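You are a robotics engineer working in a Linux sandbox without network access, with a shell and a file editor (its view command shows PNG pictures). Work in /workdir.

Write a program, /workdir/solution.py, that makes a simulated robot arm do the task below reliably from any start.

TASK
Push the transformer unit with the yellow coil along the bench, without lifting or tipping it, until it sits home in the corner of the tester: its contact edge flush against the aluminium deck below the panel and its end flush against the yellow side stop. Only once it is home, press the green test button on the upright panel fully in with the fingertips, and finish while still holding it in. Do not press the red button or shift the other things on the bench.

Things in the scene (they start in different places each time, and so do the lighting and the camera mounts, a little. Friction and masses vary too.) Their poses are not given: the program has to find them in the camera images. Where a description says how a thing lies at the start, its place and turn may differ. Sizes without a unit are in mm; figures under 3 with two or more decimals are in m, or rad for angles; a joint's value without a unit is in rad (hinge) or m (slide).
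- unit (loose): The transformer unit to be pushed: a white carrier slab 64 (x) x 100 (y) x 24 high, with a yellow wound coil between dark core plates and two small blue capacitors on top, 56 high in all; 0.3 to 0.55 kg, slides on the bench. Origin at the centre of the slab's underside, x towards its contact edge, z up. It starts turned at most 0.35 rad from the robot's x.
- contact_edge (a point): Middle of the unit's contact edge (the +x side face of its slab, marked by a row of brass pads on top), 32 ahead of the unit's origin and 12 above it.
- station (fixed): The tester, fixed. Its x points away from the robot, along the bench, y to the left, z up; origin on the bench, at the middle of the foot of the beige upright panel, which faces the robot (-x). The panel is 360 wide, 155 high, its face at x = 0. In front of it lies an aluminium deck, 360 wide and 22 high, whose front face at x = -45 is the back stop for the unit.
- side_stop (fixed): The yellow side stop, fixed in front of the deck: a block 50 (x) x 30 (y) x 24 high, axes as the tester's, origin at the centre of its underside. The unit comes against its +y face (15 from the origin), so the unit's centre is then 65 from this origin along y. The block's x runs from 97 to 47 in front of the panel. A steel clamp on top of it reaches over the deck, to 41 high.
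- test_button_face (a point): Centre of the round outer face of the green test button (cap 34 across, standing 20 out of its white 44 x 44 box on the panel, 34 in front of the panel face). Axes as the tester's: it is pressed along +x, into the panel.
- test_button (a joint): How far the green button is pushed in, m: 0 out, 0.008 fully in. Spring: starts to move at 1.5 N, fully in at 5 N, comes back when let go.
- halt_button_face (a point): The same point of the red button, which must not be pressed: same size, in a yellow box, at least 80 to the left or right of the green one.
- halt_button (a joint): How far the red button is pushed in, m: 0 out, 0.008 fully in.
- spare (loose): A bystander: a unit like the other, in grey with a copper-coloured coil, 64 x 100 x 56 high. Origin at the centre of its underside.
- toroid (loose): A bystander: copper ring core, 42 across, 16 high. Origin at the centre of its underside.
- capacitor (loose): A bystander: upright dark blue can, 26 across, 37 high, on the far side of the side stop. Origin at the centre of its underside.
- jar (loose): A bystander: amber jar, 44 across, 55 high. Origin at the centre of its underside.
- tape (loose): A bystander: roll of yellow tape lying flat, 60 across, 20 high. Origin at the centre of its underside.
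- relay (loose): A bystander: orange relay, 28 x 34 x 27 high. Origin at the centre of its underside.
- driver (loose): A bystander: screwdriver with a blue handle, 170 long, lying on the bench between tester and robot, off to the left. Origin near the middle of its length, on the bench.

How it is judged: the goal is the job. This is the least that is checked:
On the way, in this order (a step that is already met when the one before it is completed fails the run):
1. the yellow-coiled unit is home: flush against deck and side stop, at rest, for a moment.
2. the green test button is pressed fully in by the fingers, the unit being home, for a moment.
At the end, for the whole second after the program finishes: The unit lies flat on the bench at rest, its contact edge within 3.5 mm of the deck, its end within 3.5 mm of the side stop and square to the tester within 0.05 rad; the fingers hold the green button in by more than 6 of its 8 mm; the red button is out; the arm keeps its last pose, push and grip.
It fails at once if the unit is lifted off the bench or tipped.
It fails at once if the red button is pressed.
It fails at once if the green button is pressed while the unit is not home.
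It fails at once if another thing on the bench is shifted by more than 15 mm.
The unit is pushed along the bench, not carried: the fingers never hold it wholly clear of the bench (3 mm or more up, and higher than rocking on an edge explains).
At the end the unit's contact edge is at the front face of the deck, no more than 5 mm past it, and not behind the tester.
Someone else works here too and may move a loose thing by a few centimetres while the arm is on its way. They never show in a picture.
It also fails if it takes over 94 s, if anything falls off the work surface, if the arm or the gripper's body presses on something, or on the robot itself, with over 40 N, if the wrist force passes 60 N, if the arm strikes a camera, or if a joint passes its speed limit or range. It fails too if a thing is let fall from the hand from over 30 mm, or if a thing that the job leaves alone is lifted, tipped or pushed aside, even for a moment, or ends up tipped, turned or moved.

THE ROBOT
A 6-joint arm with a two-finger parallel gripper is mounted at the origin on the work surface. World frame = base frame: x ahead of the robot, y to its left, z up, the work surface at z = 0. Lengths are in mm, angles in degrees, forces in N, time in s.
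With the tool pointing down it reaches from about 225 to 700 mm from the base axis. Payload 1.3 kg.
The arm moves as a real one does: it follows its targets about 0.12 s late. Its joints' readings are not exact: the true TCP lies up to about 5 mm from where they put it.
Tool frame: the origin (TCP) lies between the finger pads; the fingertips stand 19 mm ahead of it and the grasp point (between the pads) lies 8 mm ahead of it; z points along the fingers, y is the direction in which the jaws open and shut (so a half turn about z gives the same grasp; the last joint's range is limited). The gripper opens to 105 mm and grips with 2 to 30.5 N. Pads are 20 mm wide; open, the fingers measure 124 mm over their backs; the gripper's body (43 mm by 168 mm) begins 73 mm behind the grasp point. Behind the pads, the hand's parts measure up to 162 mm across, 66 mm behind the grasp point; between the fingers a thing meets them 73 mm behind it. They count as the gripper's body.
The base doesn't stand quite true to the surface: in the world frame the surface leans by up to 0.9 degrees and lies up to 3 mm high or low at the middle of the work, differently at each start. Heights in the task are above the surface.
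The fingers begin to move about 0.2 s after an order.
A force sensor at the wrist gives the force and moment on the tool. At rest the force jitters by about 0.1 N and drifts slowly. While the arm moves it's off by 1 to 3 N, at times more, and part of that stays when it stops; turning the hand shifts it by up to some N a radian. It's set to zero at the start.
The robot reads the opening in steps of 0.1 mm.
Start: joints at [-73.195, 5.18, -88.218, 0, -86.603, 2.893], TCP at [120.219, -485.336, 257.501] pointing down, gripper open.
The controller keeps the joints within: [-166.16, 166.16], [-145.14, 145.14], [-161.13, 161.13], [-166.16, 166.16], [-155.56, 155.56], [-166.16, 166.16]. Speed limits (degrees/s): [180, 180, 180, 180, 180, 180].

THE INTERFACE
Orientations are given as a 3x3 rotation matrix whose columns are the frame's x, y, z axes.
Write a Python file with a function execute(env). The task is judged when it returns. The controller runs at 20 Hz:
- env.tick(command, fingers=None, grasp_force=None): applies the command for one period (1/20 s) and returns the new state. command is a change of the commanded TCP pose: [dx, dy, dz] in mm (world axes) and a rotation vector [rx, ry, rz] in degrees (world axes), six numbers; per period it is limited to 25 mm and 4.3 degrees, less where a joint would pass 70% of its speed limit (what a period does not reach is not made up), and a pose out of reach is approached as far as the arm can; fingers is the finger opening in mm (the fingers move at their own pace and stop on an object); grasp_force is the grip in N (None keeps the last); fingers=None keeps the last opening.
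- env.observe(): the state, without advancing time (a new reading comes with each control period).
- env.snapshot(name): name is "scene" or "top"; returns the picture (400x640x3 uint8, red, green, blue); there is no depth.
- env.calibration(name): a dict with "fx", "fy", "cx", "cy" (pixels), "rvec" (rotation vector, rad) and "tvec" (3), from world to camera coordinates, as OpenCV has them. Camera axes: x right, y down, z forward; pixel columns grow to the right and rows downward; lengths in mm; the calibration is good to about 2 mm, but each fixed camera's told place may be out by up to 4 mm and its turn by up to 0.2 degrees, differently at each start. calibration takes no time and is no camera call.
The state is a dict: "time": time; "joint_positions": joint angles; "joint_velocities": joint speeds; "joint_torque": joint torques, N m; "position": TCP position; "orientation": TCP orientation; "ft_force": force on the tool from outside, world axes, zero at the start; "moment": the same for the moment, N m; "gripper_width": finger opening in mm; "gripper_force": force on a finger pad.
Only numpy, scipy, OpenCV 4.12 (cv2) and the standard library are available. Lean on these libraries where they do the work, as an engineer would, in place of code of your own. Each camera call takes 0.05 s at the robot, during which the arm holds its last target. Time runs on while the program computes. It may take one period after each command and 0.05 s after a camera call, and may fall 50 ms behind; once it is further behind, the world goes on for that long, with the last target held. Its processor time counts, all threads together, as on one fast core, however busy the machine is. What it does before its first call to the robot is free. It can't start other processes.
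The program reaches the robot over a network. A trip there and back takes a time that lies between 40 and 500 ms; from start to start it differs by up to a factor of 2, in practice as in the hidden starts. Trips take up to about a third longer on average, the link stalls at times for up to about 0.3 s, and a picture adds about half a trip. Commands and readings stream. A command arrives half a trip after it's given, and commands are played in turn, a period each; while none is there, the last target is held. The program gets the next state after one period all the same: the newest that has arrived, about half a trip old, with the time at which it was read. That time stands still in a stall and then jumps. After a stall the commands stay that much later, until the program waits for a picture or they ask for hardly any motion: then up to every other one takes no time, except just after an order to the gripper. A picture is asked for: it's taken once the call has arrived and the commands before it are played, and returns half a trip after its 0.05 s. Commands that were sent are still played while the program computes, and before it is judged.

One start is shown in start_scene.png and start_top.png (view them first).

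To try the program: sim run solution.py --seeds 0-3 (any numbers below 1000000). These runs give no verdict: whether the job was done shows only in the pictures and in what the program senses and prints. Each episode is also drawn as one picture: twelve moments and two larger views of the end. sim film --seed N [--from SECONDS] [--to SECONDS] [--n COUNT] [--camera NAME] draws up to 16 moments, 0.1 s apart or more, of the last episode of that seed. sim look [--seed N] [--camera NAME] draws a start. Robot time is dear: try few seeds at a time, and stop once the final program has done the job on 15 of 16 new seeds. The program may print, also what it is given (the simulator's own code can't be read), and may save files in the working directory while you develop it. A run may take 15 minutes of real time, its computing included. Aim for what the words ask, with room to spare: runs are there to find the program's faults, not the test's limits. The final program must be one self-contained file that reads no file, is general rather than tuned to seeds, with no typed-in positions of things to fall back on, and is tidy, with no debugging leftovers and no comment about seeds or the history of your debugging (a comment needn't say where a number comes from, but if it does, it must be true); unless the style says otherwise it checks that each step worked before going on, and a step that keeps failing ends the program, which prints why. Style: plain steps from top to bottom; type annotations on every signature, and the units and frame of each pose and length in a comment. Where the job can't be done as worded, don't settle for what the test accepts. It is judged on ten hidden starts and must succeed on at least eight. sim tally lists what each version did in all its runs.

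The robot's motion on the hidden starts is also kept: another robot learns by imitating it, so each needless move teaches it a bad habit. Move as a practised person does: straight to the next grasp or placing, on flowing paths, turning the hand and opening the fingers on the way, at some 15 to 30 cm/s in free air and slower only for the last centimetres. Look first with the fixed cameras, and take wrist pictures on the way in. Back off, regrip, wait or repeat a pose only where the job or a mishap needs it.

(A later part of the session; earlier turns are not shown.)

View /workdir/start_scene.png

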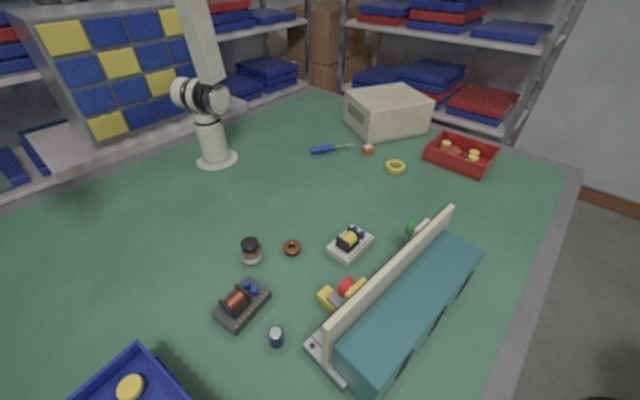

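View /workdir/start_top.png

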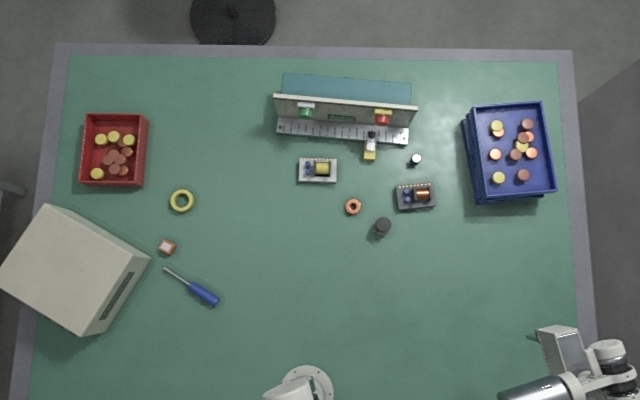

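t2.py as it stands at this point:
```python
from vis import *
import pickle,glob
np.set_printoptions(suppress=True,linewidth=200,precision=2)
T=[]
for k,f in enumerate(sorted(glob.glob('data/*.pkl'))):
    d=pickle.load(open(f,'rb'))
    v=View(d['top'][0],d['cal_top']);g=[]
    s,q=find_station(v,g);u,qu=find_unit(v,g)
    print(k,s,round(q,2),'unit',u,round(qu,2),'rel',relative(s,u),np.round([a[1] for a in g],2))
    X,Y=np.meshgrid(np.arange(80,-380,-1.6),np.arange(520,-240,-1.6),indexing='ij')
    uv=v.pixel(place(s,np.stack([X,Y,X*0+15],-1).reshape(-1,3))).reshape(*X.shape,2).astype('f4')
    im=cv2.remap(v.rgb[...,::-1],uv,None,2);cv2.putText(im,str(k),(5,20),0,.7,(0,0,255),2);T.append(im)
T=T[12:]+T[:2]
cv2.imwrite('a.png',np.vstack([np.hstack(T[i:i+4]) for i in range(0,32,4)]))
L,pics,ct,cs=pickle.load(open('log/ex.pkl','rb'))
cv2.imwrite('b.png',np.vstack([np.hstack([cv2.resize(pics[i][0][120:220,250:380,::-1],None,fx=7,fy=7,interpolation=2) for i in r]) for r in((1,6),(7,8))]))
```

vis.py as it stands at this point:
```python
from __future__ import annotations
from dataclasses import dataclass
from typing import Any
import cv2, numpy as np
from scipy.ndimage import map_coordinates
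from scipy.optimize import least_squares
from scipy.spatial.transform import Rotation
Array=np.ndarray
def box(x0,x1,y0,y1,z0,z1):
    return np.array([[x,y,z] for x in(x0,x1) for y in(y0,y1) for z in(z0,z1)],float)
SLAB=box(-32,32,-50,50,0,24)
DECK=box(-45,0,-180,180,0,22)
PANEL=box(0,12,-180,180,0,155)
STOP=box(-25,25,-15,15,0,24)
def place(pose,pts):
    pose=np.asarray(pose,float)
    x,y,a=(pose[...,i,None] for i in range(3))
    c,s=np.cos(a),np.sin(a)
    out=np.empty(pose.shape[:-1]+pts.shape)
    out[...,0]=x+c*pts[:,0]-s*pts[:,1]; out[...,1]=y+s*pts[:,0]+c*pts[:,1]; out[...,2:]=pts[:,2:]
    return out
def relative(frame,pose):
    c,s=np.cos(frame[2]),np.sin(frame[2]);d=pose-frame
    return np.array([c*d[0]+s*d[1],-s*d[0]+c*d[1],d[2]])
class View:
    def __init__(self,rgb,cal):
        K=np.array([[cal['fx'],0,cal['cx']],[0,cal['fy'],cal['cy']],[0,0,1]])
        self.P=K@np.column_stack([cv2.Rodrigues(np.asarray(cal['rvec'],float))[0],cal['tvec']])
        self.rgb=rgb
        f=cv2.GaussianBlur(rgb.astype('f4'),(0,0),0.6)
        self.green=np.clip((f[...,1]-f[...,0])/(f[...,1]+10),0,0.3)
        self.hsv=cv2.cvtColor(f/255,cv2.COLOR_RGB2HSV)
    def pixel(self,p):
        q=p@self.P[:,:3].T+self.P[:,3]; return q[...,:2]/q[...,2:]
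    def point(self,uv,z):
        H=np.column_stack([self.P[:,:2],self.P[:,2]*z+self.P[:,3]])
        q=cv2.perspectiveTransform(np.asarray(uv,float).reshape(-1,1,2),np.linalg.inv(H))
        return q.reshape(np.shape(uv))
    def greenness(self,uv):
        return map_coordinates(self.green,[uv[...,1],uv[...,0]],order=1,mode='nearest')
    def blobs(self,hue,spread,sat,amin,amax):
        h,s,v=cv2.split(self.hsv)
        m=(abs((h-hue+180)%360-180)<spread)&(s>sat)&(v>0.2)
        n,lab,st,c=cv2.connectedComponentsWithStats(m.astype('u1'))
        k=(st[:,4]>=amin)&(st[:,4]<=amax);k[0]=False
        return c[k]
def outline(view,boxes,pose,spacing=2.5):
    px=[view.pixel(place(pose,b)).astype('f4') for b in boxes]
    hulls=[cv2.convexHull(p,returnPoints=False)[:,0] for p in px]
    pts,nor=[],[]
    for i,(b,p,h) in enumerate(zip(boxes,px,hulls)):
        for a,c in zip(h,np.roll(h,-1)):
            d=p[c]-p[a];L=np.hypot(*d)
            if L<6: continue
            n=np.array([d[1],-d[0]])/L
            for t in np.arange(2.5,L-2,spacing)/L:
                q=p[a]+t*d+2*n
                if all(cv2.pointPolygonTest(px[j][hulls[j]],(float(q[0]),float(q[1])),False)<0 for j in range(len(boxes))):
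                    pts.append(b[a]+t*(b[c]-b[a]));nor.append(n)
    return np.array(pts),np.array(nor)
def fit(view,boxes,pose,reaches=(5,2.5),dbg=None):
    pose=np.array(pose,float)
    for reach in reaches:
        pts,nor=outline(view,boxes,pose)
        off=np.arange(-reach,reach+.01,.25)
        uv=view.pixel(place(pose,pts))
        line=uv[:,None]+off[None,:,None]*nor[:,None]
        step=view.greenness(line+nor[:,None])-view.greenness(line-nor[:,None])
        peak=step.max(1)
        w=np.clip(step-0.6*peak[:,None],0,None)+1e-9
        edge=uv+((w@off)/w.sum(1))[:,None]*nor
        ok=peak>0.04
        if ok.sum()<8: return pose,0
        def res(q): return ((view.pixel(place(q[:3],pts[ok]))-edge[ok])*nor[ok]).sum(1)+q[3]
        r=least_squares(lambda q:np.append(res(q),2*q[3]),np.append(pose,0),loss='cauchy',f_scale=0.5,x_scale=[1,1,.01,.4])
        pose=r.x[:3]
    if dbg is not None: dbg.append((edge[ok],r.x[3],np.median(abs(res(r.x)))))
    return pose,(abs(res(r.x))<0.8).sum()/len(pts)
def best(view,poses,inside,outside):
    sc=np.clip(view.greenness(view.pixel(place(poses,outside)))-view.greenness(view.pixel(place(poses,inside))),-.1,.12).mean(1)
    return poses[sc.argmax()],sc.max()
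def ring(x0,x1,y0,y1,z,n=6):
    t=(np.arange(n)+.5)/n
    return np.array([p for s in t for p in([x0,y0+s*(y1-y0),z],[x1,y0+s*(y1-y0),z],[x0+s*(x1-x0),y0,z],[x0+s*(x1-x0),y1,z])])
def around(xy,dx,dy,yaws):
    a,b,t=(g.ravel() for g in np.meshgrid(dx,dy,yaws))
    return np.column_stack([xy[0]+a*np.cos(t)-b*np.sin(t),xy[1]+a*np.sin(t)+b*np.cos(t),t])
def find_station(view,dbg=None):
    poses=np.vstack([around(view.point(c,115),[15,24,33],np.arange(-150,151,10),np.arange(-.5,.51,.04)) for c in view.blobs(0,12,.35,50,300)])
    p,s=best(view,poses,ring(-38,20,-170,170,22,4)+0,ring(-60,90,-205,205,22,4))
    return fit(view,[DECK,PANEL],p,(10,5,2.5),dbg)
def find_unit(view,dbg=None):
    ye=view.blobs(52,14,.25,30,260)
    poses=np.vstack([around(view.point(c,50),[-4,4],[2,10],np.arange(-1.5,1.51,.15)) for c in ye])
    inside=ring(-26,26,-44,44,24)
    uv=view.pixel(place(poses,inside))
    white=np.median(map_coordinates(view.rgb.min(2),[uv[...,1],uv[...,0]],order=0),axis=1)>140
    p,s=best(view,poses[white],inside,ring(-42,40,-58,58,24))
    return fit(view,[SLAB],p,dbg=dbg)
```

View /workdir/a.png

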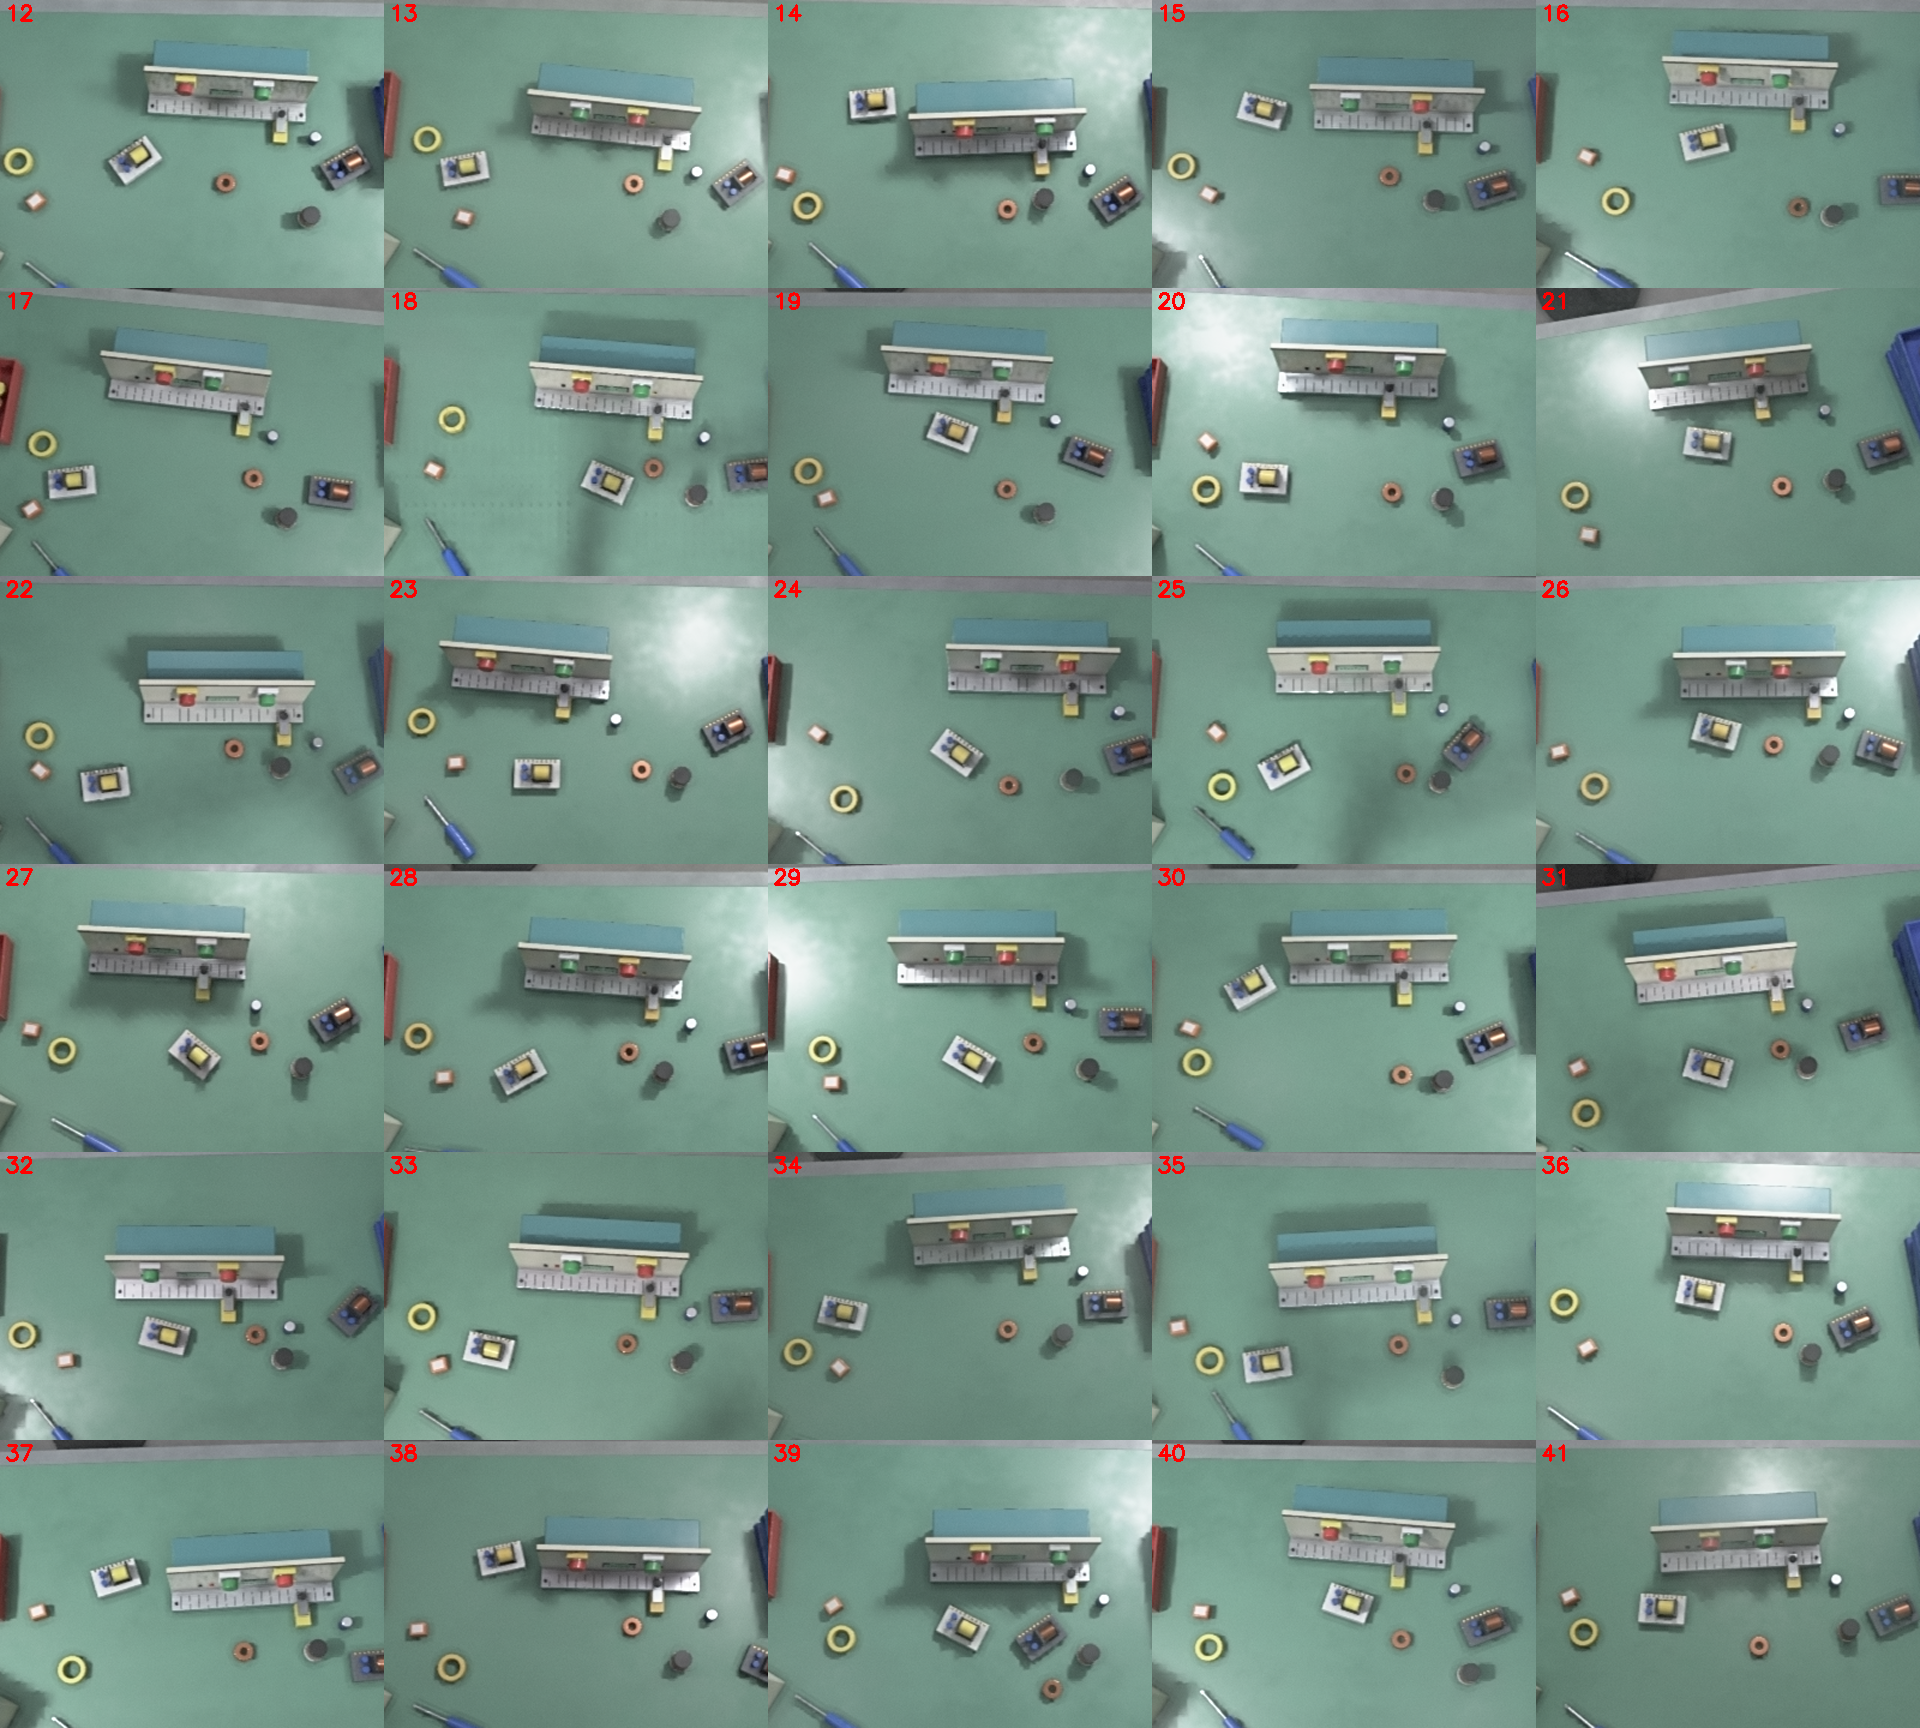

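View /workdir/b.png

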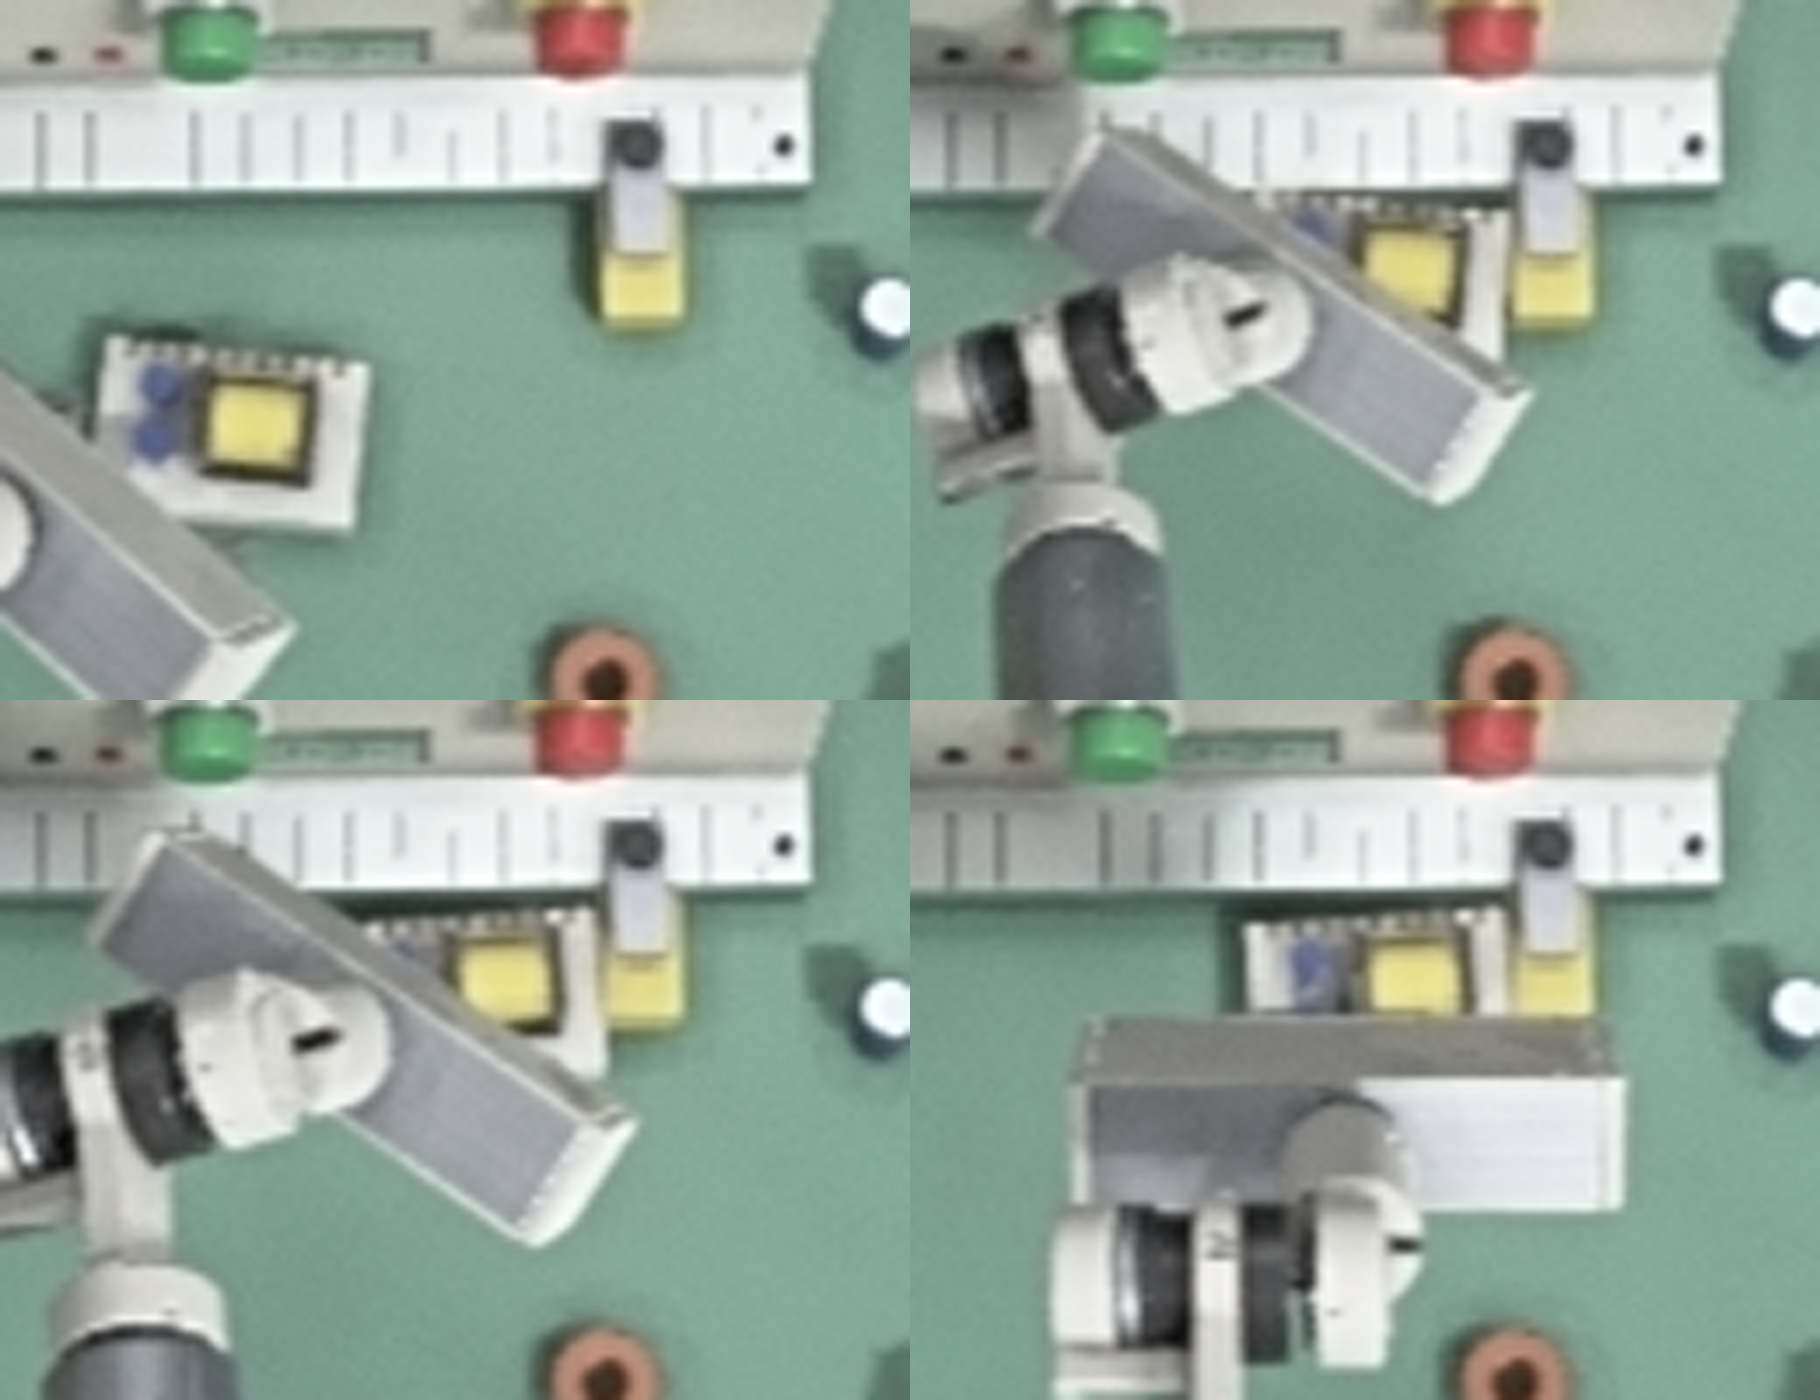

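```bash
cd /workdir; sed -i 's/view.blobs(0,12,.35,50,300)/view.blobs(0,14,.25,30,300)/' vis.py; cat > t2.py <<'E'
from vis import *
import pickle,glob
np.set_printoptions(suppress=True,linewidth=200,precision=2)
prof=[]
for k,f in enumerate(sorted(glob.glob('data/*.pkl'))):
    d=pickle.load(open(f,'rb'))
    v=View(d['top'][0],d['cal_top']);g=[]
    s,q=find_station(v,g);u,qu=find_unit(v,g)
    loc=lambda c,z:np.array([relative(s,np.r_[v.point(a,z),0])[:2] for a in c]).reshape(-1,2)
    y=loc(v.blobs(50,14,.25,25,260),24);y=y[(abs(y[:,0]+82)<18)&(y[:,1]<0)&(y[:,1]>-180)]
    t=loc(v.blobs(18,12,.25,80,260),16);t=t[(t[:,0]<-60)&(t[:,1]<100)];t=t[t[:,1].argmax()] if len(t) else np.zeros(2)
    r=relative(s,u);gap=place(r,SLAB)[:,1].min()-180
    print(k,s[:2].round(),round(q,2),'unit',u[:2].round(),round(qu,2),'rel',r,'gap',round(gap) if r[0]>-100 else '','stop',y.round(),'tor-home',(t-[-77,y[0,1]+65]).round())
L,pics,ct,cs=pickle.load(open('log/ex.pkl','rb'))
Q=np.radians([s['joint_positions'] for s in L[::5]]);P=np.array([s['position'] for s in L[::5]]);Z=np.array([s['orientation'][:,2] for s in L[::5]])
def wrist(p,Q):
    d1,a1,a2,a3,d4,e=p[:6];f=Q[:,1]-Q[:,2]
    r=a1+a2*np.sin(Q[:,1])+d4*np.sin(f)-a3*np.cos(f);z=d1+a2*np.cos(Q[:,1])+d4*np.cos(f)+a3*np.sin(f)
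    return np.c_[r*np.cos(Q[:,0])-e*np.sin(Q[:,0]),r*np.sin(Q[:,0])+e*np.cos(Q[:,0]),z]
r=least_squares(lambda p:(wrist(p,Q)+p[6]*Z-P).ravel(),[170,0,380,0,450,0,250]);print(r.x,abs(r.fun).max())
E
python3 t2.py
```

```text
0 [638.  85.] 0.87 unit [453. 171.] 0.82 rel [-191.76   70.47    0.53] gap  stop [[-89. -80.]] tor-home [ -88. -197.]
1 [614. -76.] 0.92 unit [442. 202.] 1.0 rel [-151.94  290.42    0.2 ] gap  stop [[ -88. -109.]] tor-home [-93.  -6.]
2 [670. -87.] 0.87 unit [430. 189.] 1.0 rel [-259.52  257.47    0.32] gap  stop [[-89. -86.]] tor-home [-72. -33.]
3 [713. -90.] 0.86 unit [522. 169.] 1.0 rel [-186.97  261.52   -0.19] gap  stop [[ -89. -105.]] tor-home [-195.   62.]
4 [ 700. -102.] 0.86 unit [600. 207.] 1.0 rel [-121.12  300.94    0.12] gap  stop [[ -90. -114.]] tor-home [-138.   12.]
5 [674. 112.] 0.86 unit [436. 268.] 1.0 rel [-244.31  146.28   -0.04] gap  stop [[ -89. -111.]] tor-home [-126. -200.]
6 [ 706. -106.] 0.86 unit [616. 142.] 1.0 rel [-95.81 246.2   -0.64] gap 7 stop [[-89. -96.]] tor-home [-128.    5.]
7 [654. -73.] 0.87 unit [543. 221.] 1.0 rel [-124.48  288.48    0.29] gap  stop [[-89. -75.]] tor-home [-105.  -47.]
8 [691.  35.] 0.87 unit [536.  59.] 1.0 rel [-153.67   31.71   -0.11] gap  stop [[ -90. -115.]] tor-home [-167.  -48.]
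9 [715.  18.] 0.86 unit [583. 102.] 1.0 rel [-128.26   89.85   -0.27] gap  stop [[-91. -74.]] tor-home [-201. -104.]
10 [714. -86.] 0.87 unit [583.  82.] 1.0 rel [-141.11  160.02   -0.15] gap  stop [[ -87. -127.]] tor-home [-161.   26.]
11 [ 636. -101.] 0.87 unit [438. 276.] 1.0 rel [-224.93  361.43    0.31] gap  stop [[-88. -72.]] tor-home [-72.  -1.]
12 [692. -74.] 0.86 unit [543. 137.] 1.0 rel [-159.57  203.31    0.7 ] gap  stop [[ -87. -119.]] tor-home [-124.   52.]
13 [623. -40.] 0.86 unit [503. 286.] 1.0 rel [-145.3   316.27    0.3 ] gap  stop [[ -88. -132.]] tor-home [-61.   1.]
14 [588. -64.] 0.89 unit [652. 213.] 0.93 rel [ 80.59 273.14   0.08] gap 41 stop [[ -89. -102.]] tor-home [-99.  15.]
15 [660. -92.] 0.87 unit [665. 210.] 1.0 rel [ -7.12 301.8   -0.24] gap 66 stop [[-89. -75.]] tor-home [-78.  15.]
16 [707. -12.] 0.87 unit [575.  92.] 0.81 rel [-134.94  100.67    0.29] gap  stop [[ -89. -109.]] tor-home [-197.  -71.]
17 [697.  61.] 0.86 unit [447. 293.] 1.0 rel [-254.17  226.39    0.25] gap  stop [[ -89. -141.]] tor-home [-119. -101.]
18 [652. -54.] 0.87 unit [446. -40.] 1.0 rel [-206.71    0.47   -0.34] gap  stop [[-90. -97.]] tor-home [-89. -68.]
19 [726.  -6.] 0.86 unit [598.  23.] 0.95 rel [-130.5    19.67   -0.29] gap  stop [[-89. -93.]] tor-home [-177.  -83.]
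20 [716.   5.] 0.84 unit [463. 201.] 1.0 rel [-248.23  202.43   -0.02] gap  stop [[-90. -68.]] tor-home [-193.  -77.]
Traceback (most recent call last):
  File "/workdir/t2.py", line 13, in <module>
    print(k,s[:2].round(),round(q,2),'unit',u[:2].round(),round(qu,2),'rel',r,'gap',round(gap) if r[0]>-100 else '','stop',y.round(),'tor-home',(t-[-77,y[0,1]+65]).round())
                                                                                                                                                        ~^^^^^
IndexError: index 0 is out of bounds for axis 0 with size 0
```

```bash
cd /workdir; sed -i "s/f_scale=0.5,/f_scale=reach\/4,/" vis.py; sed -i 's/y=loc(v.blobs(50,14,.25,25,260),24)/y=loc(v.blobs(50,18,.2,15,260),24)/' t2.py; python3 t2.py; cat > t3.py <<'E'
from vis import *
import pickle,glob
np.set_printoptions(suppress=True,linewidth=220,precision=1)
for k,f in enumerate(sorted(glob.glob('data/*.pkl'))[:24]):
    d=pickle.load(open(f,'rb'))
    v=View(d['top'][0],d['cal_top']);s,q=find_station(v)
    lum=v.rgb.mean(2)
    def prof(im,xs,z,ys):
        X,Y=np.meshgrid(xs,ys,indexing='ij');uv=v.pixel(place(s,np.stack([X,Y,0*X+z],-1).reshape(-1,3)))
        return map_coordinates(im,[uv[:,1],uv[:,0]],order=3).reshape(X.shape).mean(1)
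    def edge(im,c,z,sg,ys=np.arange(-40,160,3.)):
        xs=np.arange(c-9,c+9,.1);g=np.gradient(prof(im,xs,z,ys))*sg;return xs[g.argmax()]
    print(k,np.array([edge(v.green,12,155,1),edge(lum,12,155,-1),edge(lum,0,155,1),edge(v.green,-47,22,-1),edge(lum,-45,22,1)]))
E
python3 t3.py
```

```text
0 [638.  85.] 0.87 unit [452. 173.] 0.82 rel [-192.94   72.58    0.53] gap  stop [[-88. -81.]] tor-home [ -88. -197.]
1 [614. -77.] 0.92 unit [442. 202.] 1.0 rel [-151.95  290.57    0.2 ] gap  stop [[ -87. -109.]] tor-home [-93.  -6.]
2 [670. -86.] 0.86 unit [430. 189.] 1.0 rel [-259.48  257.27    0.32] gap  stop [[-88. -85.]] tor-home [-72. -34.]
3 [713. -90.] 0.87 unit [522. 169.] 1.0 rel [-186.95  261.15   -0.18] gap  stop [[ -87. -104.]] tor-home [-195.   61.]
4 [ 700. -104.] 0.87 unit [600. 207.] 1.0 rel [-121.12  303.77    0.12] gap  stop [[ -89. -111.]] tor-home [-138.   12.]
5 [674. 112.] 0.86 unit [436. 268.] 1.0 rel [-244.28  146.07   -0.04] gap  stop [[ -88. -111.]] tor-home [-126. -200.]
6 [ 706. -107.] 0.87 unit [616. 142.] 1.0 rel [-95.83 246.84  -0.64] gap 8 stop [[-89. -96.]] tor-home [-128.    5.]
7 [654. -73.] 0.87 unit [543. 221.] 1.0 rel [-124.47  288.33    0.29] gap  stop [[-89. -75.]] tor-home [-105.  -47.]
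8 [691.  35.] 0.87 unit [536.  59.] 1.0 rel [-153.66   31.86   -0.11] gap  stop [[ -89. -115.]] tor-home [-167.  -48.]
9 [715.  22.] 0.85 unit [583. 102.] 1.0 rel [-128.21   85.87   -0.27] gap  stop [[-90. -77.]] tor-home [-200. -105.]
10 [714. -86.] 0.87 unit [583.  82.] 1.0 rel [-141.11  159.79   -0.15] gap  stop [[ -88. -128.]] tor-home [-161.   26.]
11 [ 636. -101.] 0.87 unit [438. 276.] 1.0 rel [-224.91  361.21    0.31] gap  stop [[-88. -72.]] tor-home [-72.  -1.]
12 [692. -67.] 0.86 unit [543. 137.] 1.0 rel [-159.66  196.06    0.7 ] gap  stop [[ -88. -127.]] tor-home [-124.   53.]
13 [623. -41.] 0.86 unit [503. 286.] 1.0 rel [-145.32  316.4     0.3 ] gap  stop [[ -88. -131.]] tor-home [-61.  -1.]
14 [588. -64.] 0.89 unit [652. 213.] 0.93 rel [ 80.68 273.22   0.08] gap 41 stop [[ -88. -102.]] tor-home [-99.  15.]
15 [660. -96.] 0.88 unit [665. 210.] 1.0 rel [ -7.03 306.11  -0.24] gap 70 stop [[-88. -70.]] tor-home [-78.  14.]
16 [707. -12.] 0.87 unit [575.  91.] 0.95 rel [-134.66   99.64    0.28] gap  stop [[ -88. -110.]] tor-home [-197.  -70.]
17 [697.  61.] 0.86 unit [447. 293.] 1.0 rel [-254.13  226.66    0.25] gap  stop [[ -88. -141.]] tor-home [-119. -101.]
18 [653. -49.] 0.87 unit [446. -40.] 1.0 rel [-206.68   -5.3    -0.34] gap  stop [[ -89. -103.]] tor-home [-89. -68.]
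19 [726. -13.] 0.86 unit [598.  24.] 1.0 rel [-130.37   27.59   -0.29] gap  stop [[-89. -87.]] tor-home [-177.  -82.]
20 [716.   5.] 0.84 unit [463. 201.] 1.0 rel [-248.22  202.32   -0.02] gap  stop [[-90. -67.]] tor-home [-193.  -77.]
0 [ 11.2   9.1  -1.6 -50.2 -48.4]
1 [ 11.4   9.3  -1.3 -50.3 -48.8]
2 [  9.7   8.2  -2.7 -50.1 -48.3]
3 [  8.7   7.2  -3.7 -49.7 -48. ]
4 [ 10.8   8.8  -2.  -51.4 -49.1]
5 [ 10.    8.3  -2.3 -50.  -48.5]
6 [ 11.1   9.4  -1.4 -51.  -49. ]
7 [  9.4   8.3  -2.9 -49.6 -47.3]
8 [ 10.5   8.3  -2.1 -50.5 -48.4]
9 [ 10.1   8.5  -2.1 -50.8 -48.7]
10 [ 10.7   8.7  -2.  -50.8 -49. ]
11 [ 10.2   8.2  -2.6 -49.9 -47.8]
12 [  8.9   7.5  -3.3 -49.7 -47.8]
13 [ 10.1   8.7  -2.1 -49.5 -47.5]
14 [ 10.4   9.2  -2.  -48.8 -47. ]
15 [ 10.3   8.9  -1.6 -49.6 -48.2]
16 [  9.9   8.2  -2.5 -50.  -48.4]
17 [  9.8   8.4  -2.3 -50.3 -48. ]
18 [  9.9   7.9  -3.  -49.7 -47.9]
19 [  8.9   7.5  -3.1 -49.7 -47.6]
20 [  9.7   8.5  -2.7 -50.6 -48.5]
21 [ 13.    8.6   5.1 -56.  -50.2]
22 [ 10.7   8.7  -2.7 -49.6 -47.8]
23 [ 10.    8.6  -2.4 -49.7 -47.5]
Traceback (most recent call last):
  File "/workdir/t2.py", line 13, in <module>
    print(k,s[:2].round(),round(q,2),'unit',u[:2].round(),round(qu,2),'rel',r,'gap',round(gap) if r[0]>-100 else '','stop',y.round(),'tor-home',(t-[-77,y[0,1]+65]).round())
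                                                                                                                                                        ~^^^^^
IndexError: index 0 is out of bounds for axis 0 with size 0
```

```bash
cd /workdir; cat > t4.py <<'E'
from vis import *
import pickle,glob
np.set_printoptions(suppress=True,linewidth=220,precision=2)
T=[]
for k in (8,0,21):
    d=pickle.load(open('data/%03d.pkl'%k,'rb'))
    v=View(d['top'][0],d['cal_top']);g=[];s,q=find_station(v,g);u,_=find_unit(v,g)
    print(s,fit(v,[DECK,PANEL],s,(5,5,5)),u,fit(v,[SLAB],u,(5,5,5)))
    im=cv2.resize(v.rgb[80:250,200:420,::-1],None,fx=4,fy=4,interpolation=2)
    for a in g:
        for p in a[0]: cv2.circle(im,tuple(((p-[200,80])*4+1.5).round().astype(int)),1,(0,0,255),-1)
    for p in np.vstack([v.pixel(place(s,outline(v,[DECK,PANEL],s)[0])),v.pixel(place(u,outline(v,[SLAB],u)[0]))]): cv2.circle(im,tuple(((p-[200,80])*4+1.5).round().astype(int)),1,(255,0,0),-1)
    T.append(im)
cv2.imwrite('a.png',np.vstack(T))
E
python3 t4.py
```

View /workdir/a.png

```text
[691.2   34.51   0.04] (array([691.17,  32.28,   0.04]), np.float64(0.8195488721804511)) [536.27  59.45  -0.07] (array([536.26,  59.45,  -0.07]), np.float64(1.0))
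[638.44  84.87  -0.08] (array([638.08,  81.91,  -0.08]), np.float64(0.7835820895522388)) [452.   172.81   0.45] (array([452.35, 172.11,   0.45]), np.float64(1.0))
[ 578.23 -455.93    0.53] (array([ 579.27, -455.45,    0.53]), np.float64(0.09848484848484848)) [588.45  34.03  -0.33] (array([588.44,  33.97,  -0.32]), np.float64(1.0))
```

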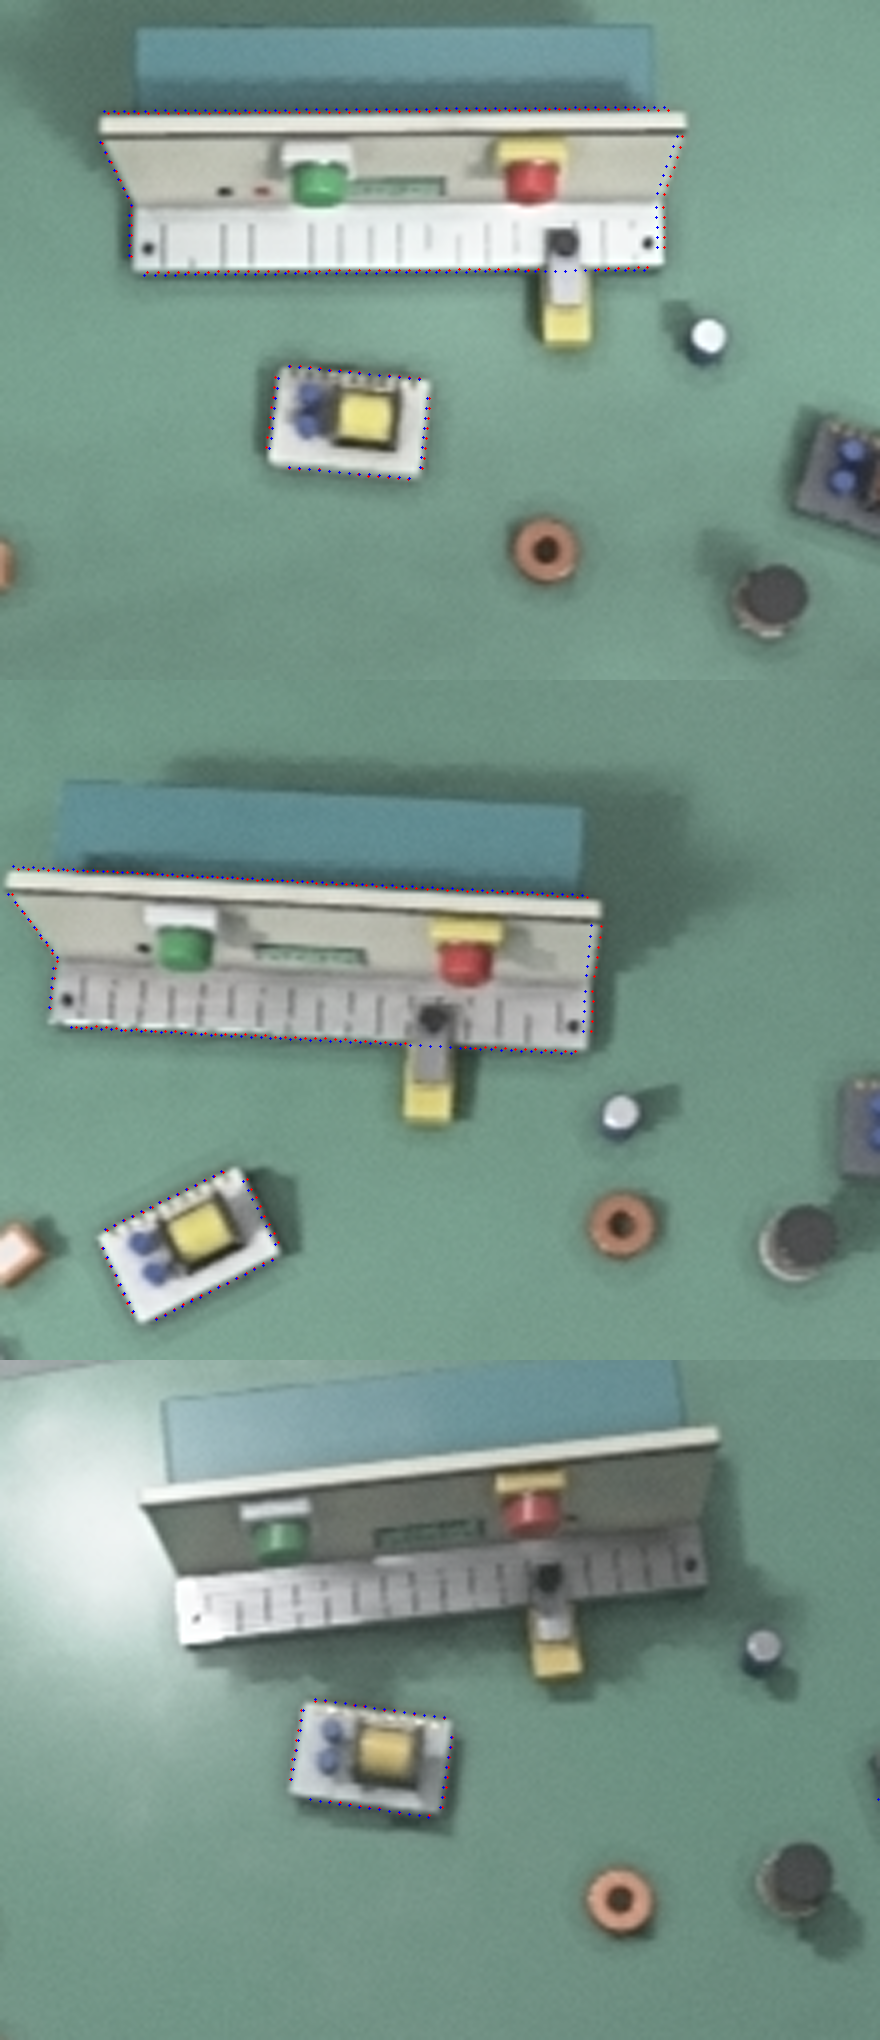

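```bash
cd /workdir; sed -i 's/^for k,f in enumerate(sorted(glob.glob(.data\/\*.pkl.))):/for k,f in []:/' t2.py; python3 t2.py; cat > t5.py <<'E'
from vis import *
import pickle
np.set_printoptions(suppress=True,linewidth=220,precision=2)
L,pics,ct,cs=pickle.load(open('log/ex.pkl','rb'))
for H in (55,60,65,70,75):
  print('H',H)
  for cam,i in((ct,0),(cs,1)):
    o=[]
    for p in [pics[j] for j in(1,2,3,4,7,8)]:
        v=View(p[i],cam);s=p[2];g=[]
        B=box(-21.5,21.5,-84,84,-65-H,-65)@s['orientation'].T+[0,0,s['position'][2]]
        q,k=fit(v,[B],np.r_[s['position'][:2],0],(6,4,2.5),g)
        o.append(np.r_[q[:2]-s['position'][:2],k,g[0][1]])
    print(*o)
E
python3 t5.py
```

```text
[202.33  26.44 328.12   9.7  443.91 -25.55 255.15] 6.5748815181129885
H 55
[-0.56  4.12  0.68  1.66] [0.18 5.15 0.7  1.69] [0.48 4.38 0.64 1.65] [1.37 1.11 0.43 1.42] [ 0.9  -1.31  0.4   1.47] [-5.01 -3.71  0.44  1.54]
[-9.18  8.34  0.43  0.06] [-10.01  14.34   0.56   1.48] [-9.28 13.64  0.5   1.41] [-7.74 12.62  0.53  1.31] [-13.17  16.44   0.47   1.74] [-8.93  5.46  0.41  0.05]
H 60
[-0.56  2.92  0.68  1.45] [0.3  3.95 0.69 1.48] [0.59 3.17 0.64 1.44] [1.44 0.35 0.41 1.25] [ 1.   -2.04  0.39  1.29] [-4.14 -3.48  0.42  1.36]
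[-8.93  9.93  0.42 -0.  ] [-13.61  17.09   0.72   1.91] [-12.57  17.16   0.67   1.94] [-9.88 17.82  0.73  1.96] [-13.51  16.85   0.47   1.76] [-8.94  5.44  0.41  0.05]
H 65
[-0.44  1.84  0.69  1.23] [0.27 2.88 0.71 1.24] [0.57 2.04 0.66 1.21] [ 1.83 -0.26  0.42  1.16] [ 0.95 -2.66  0.41  1.09] [-3.23 -2.99  0.44  1.22]
[-13.33  20.55   0.59   1.96] [-11.27  15.34   0.74   1.64] [-10.53  14.73   0.68   1.6 ] [-8.75 14.72  0.79  1.56] [-14.59  18.38   0.61   2.05] [-16.    15.44   0.68   2.03]
H 70
[-0.33  0.56  0.68  0.91] [0.4  1.75 0.69 0.96] [0.67 0.92 0.68 0.94] [ 1.93 -1.27  0.41  0.93] [ 0.8  -3.12  0.38  0.85] [-2.33 -2.47  0.44  1.07]
[-11.61  15.69   0.58   1.41] [-8.56 12.84  0.77  1.17] [-7.96 12.48  0.66  1.11] [-7.17 11.1   0.77  1.04] [-12.47  15.19   0.62   1.6 ] [-13.15  11.3    0.7    1.47]
H 75
[-0.13 -0.63  0.68  0.61] [0.53 0.55 0.71 0.66] [ 0.76 -0.26  0.68  0.64] [ 1.91 -2.09  0.43  0.69] [ 0.69 -3.67  0.39  0.6 ] [-1.46 -2.    0.48  0.84]
[-9.87  9.57  0.57  0.34] [-6.28  9.29  0.58  0.37] [-6.69  7.36  0.53  0.14] [-6.04  6.59  0.68  0.06] [-10.56   9.65   0.56   0.43] [-9.68  6.22  0.67  0.31]
```

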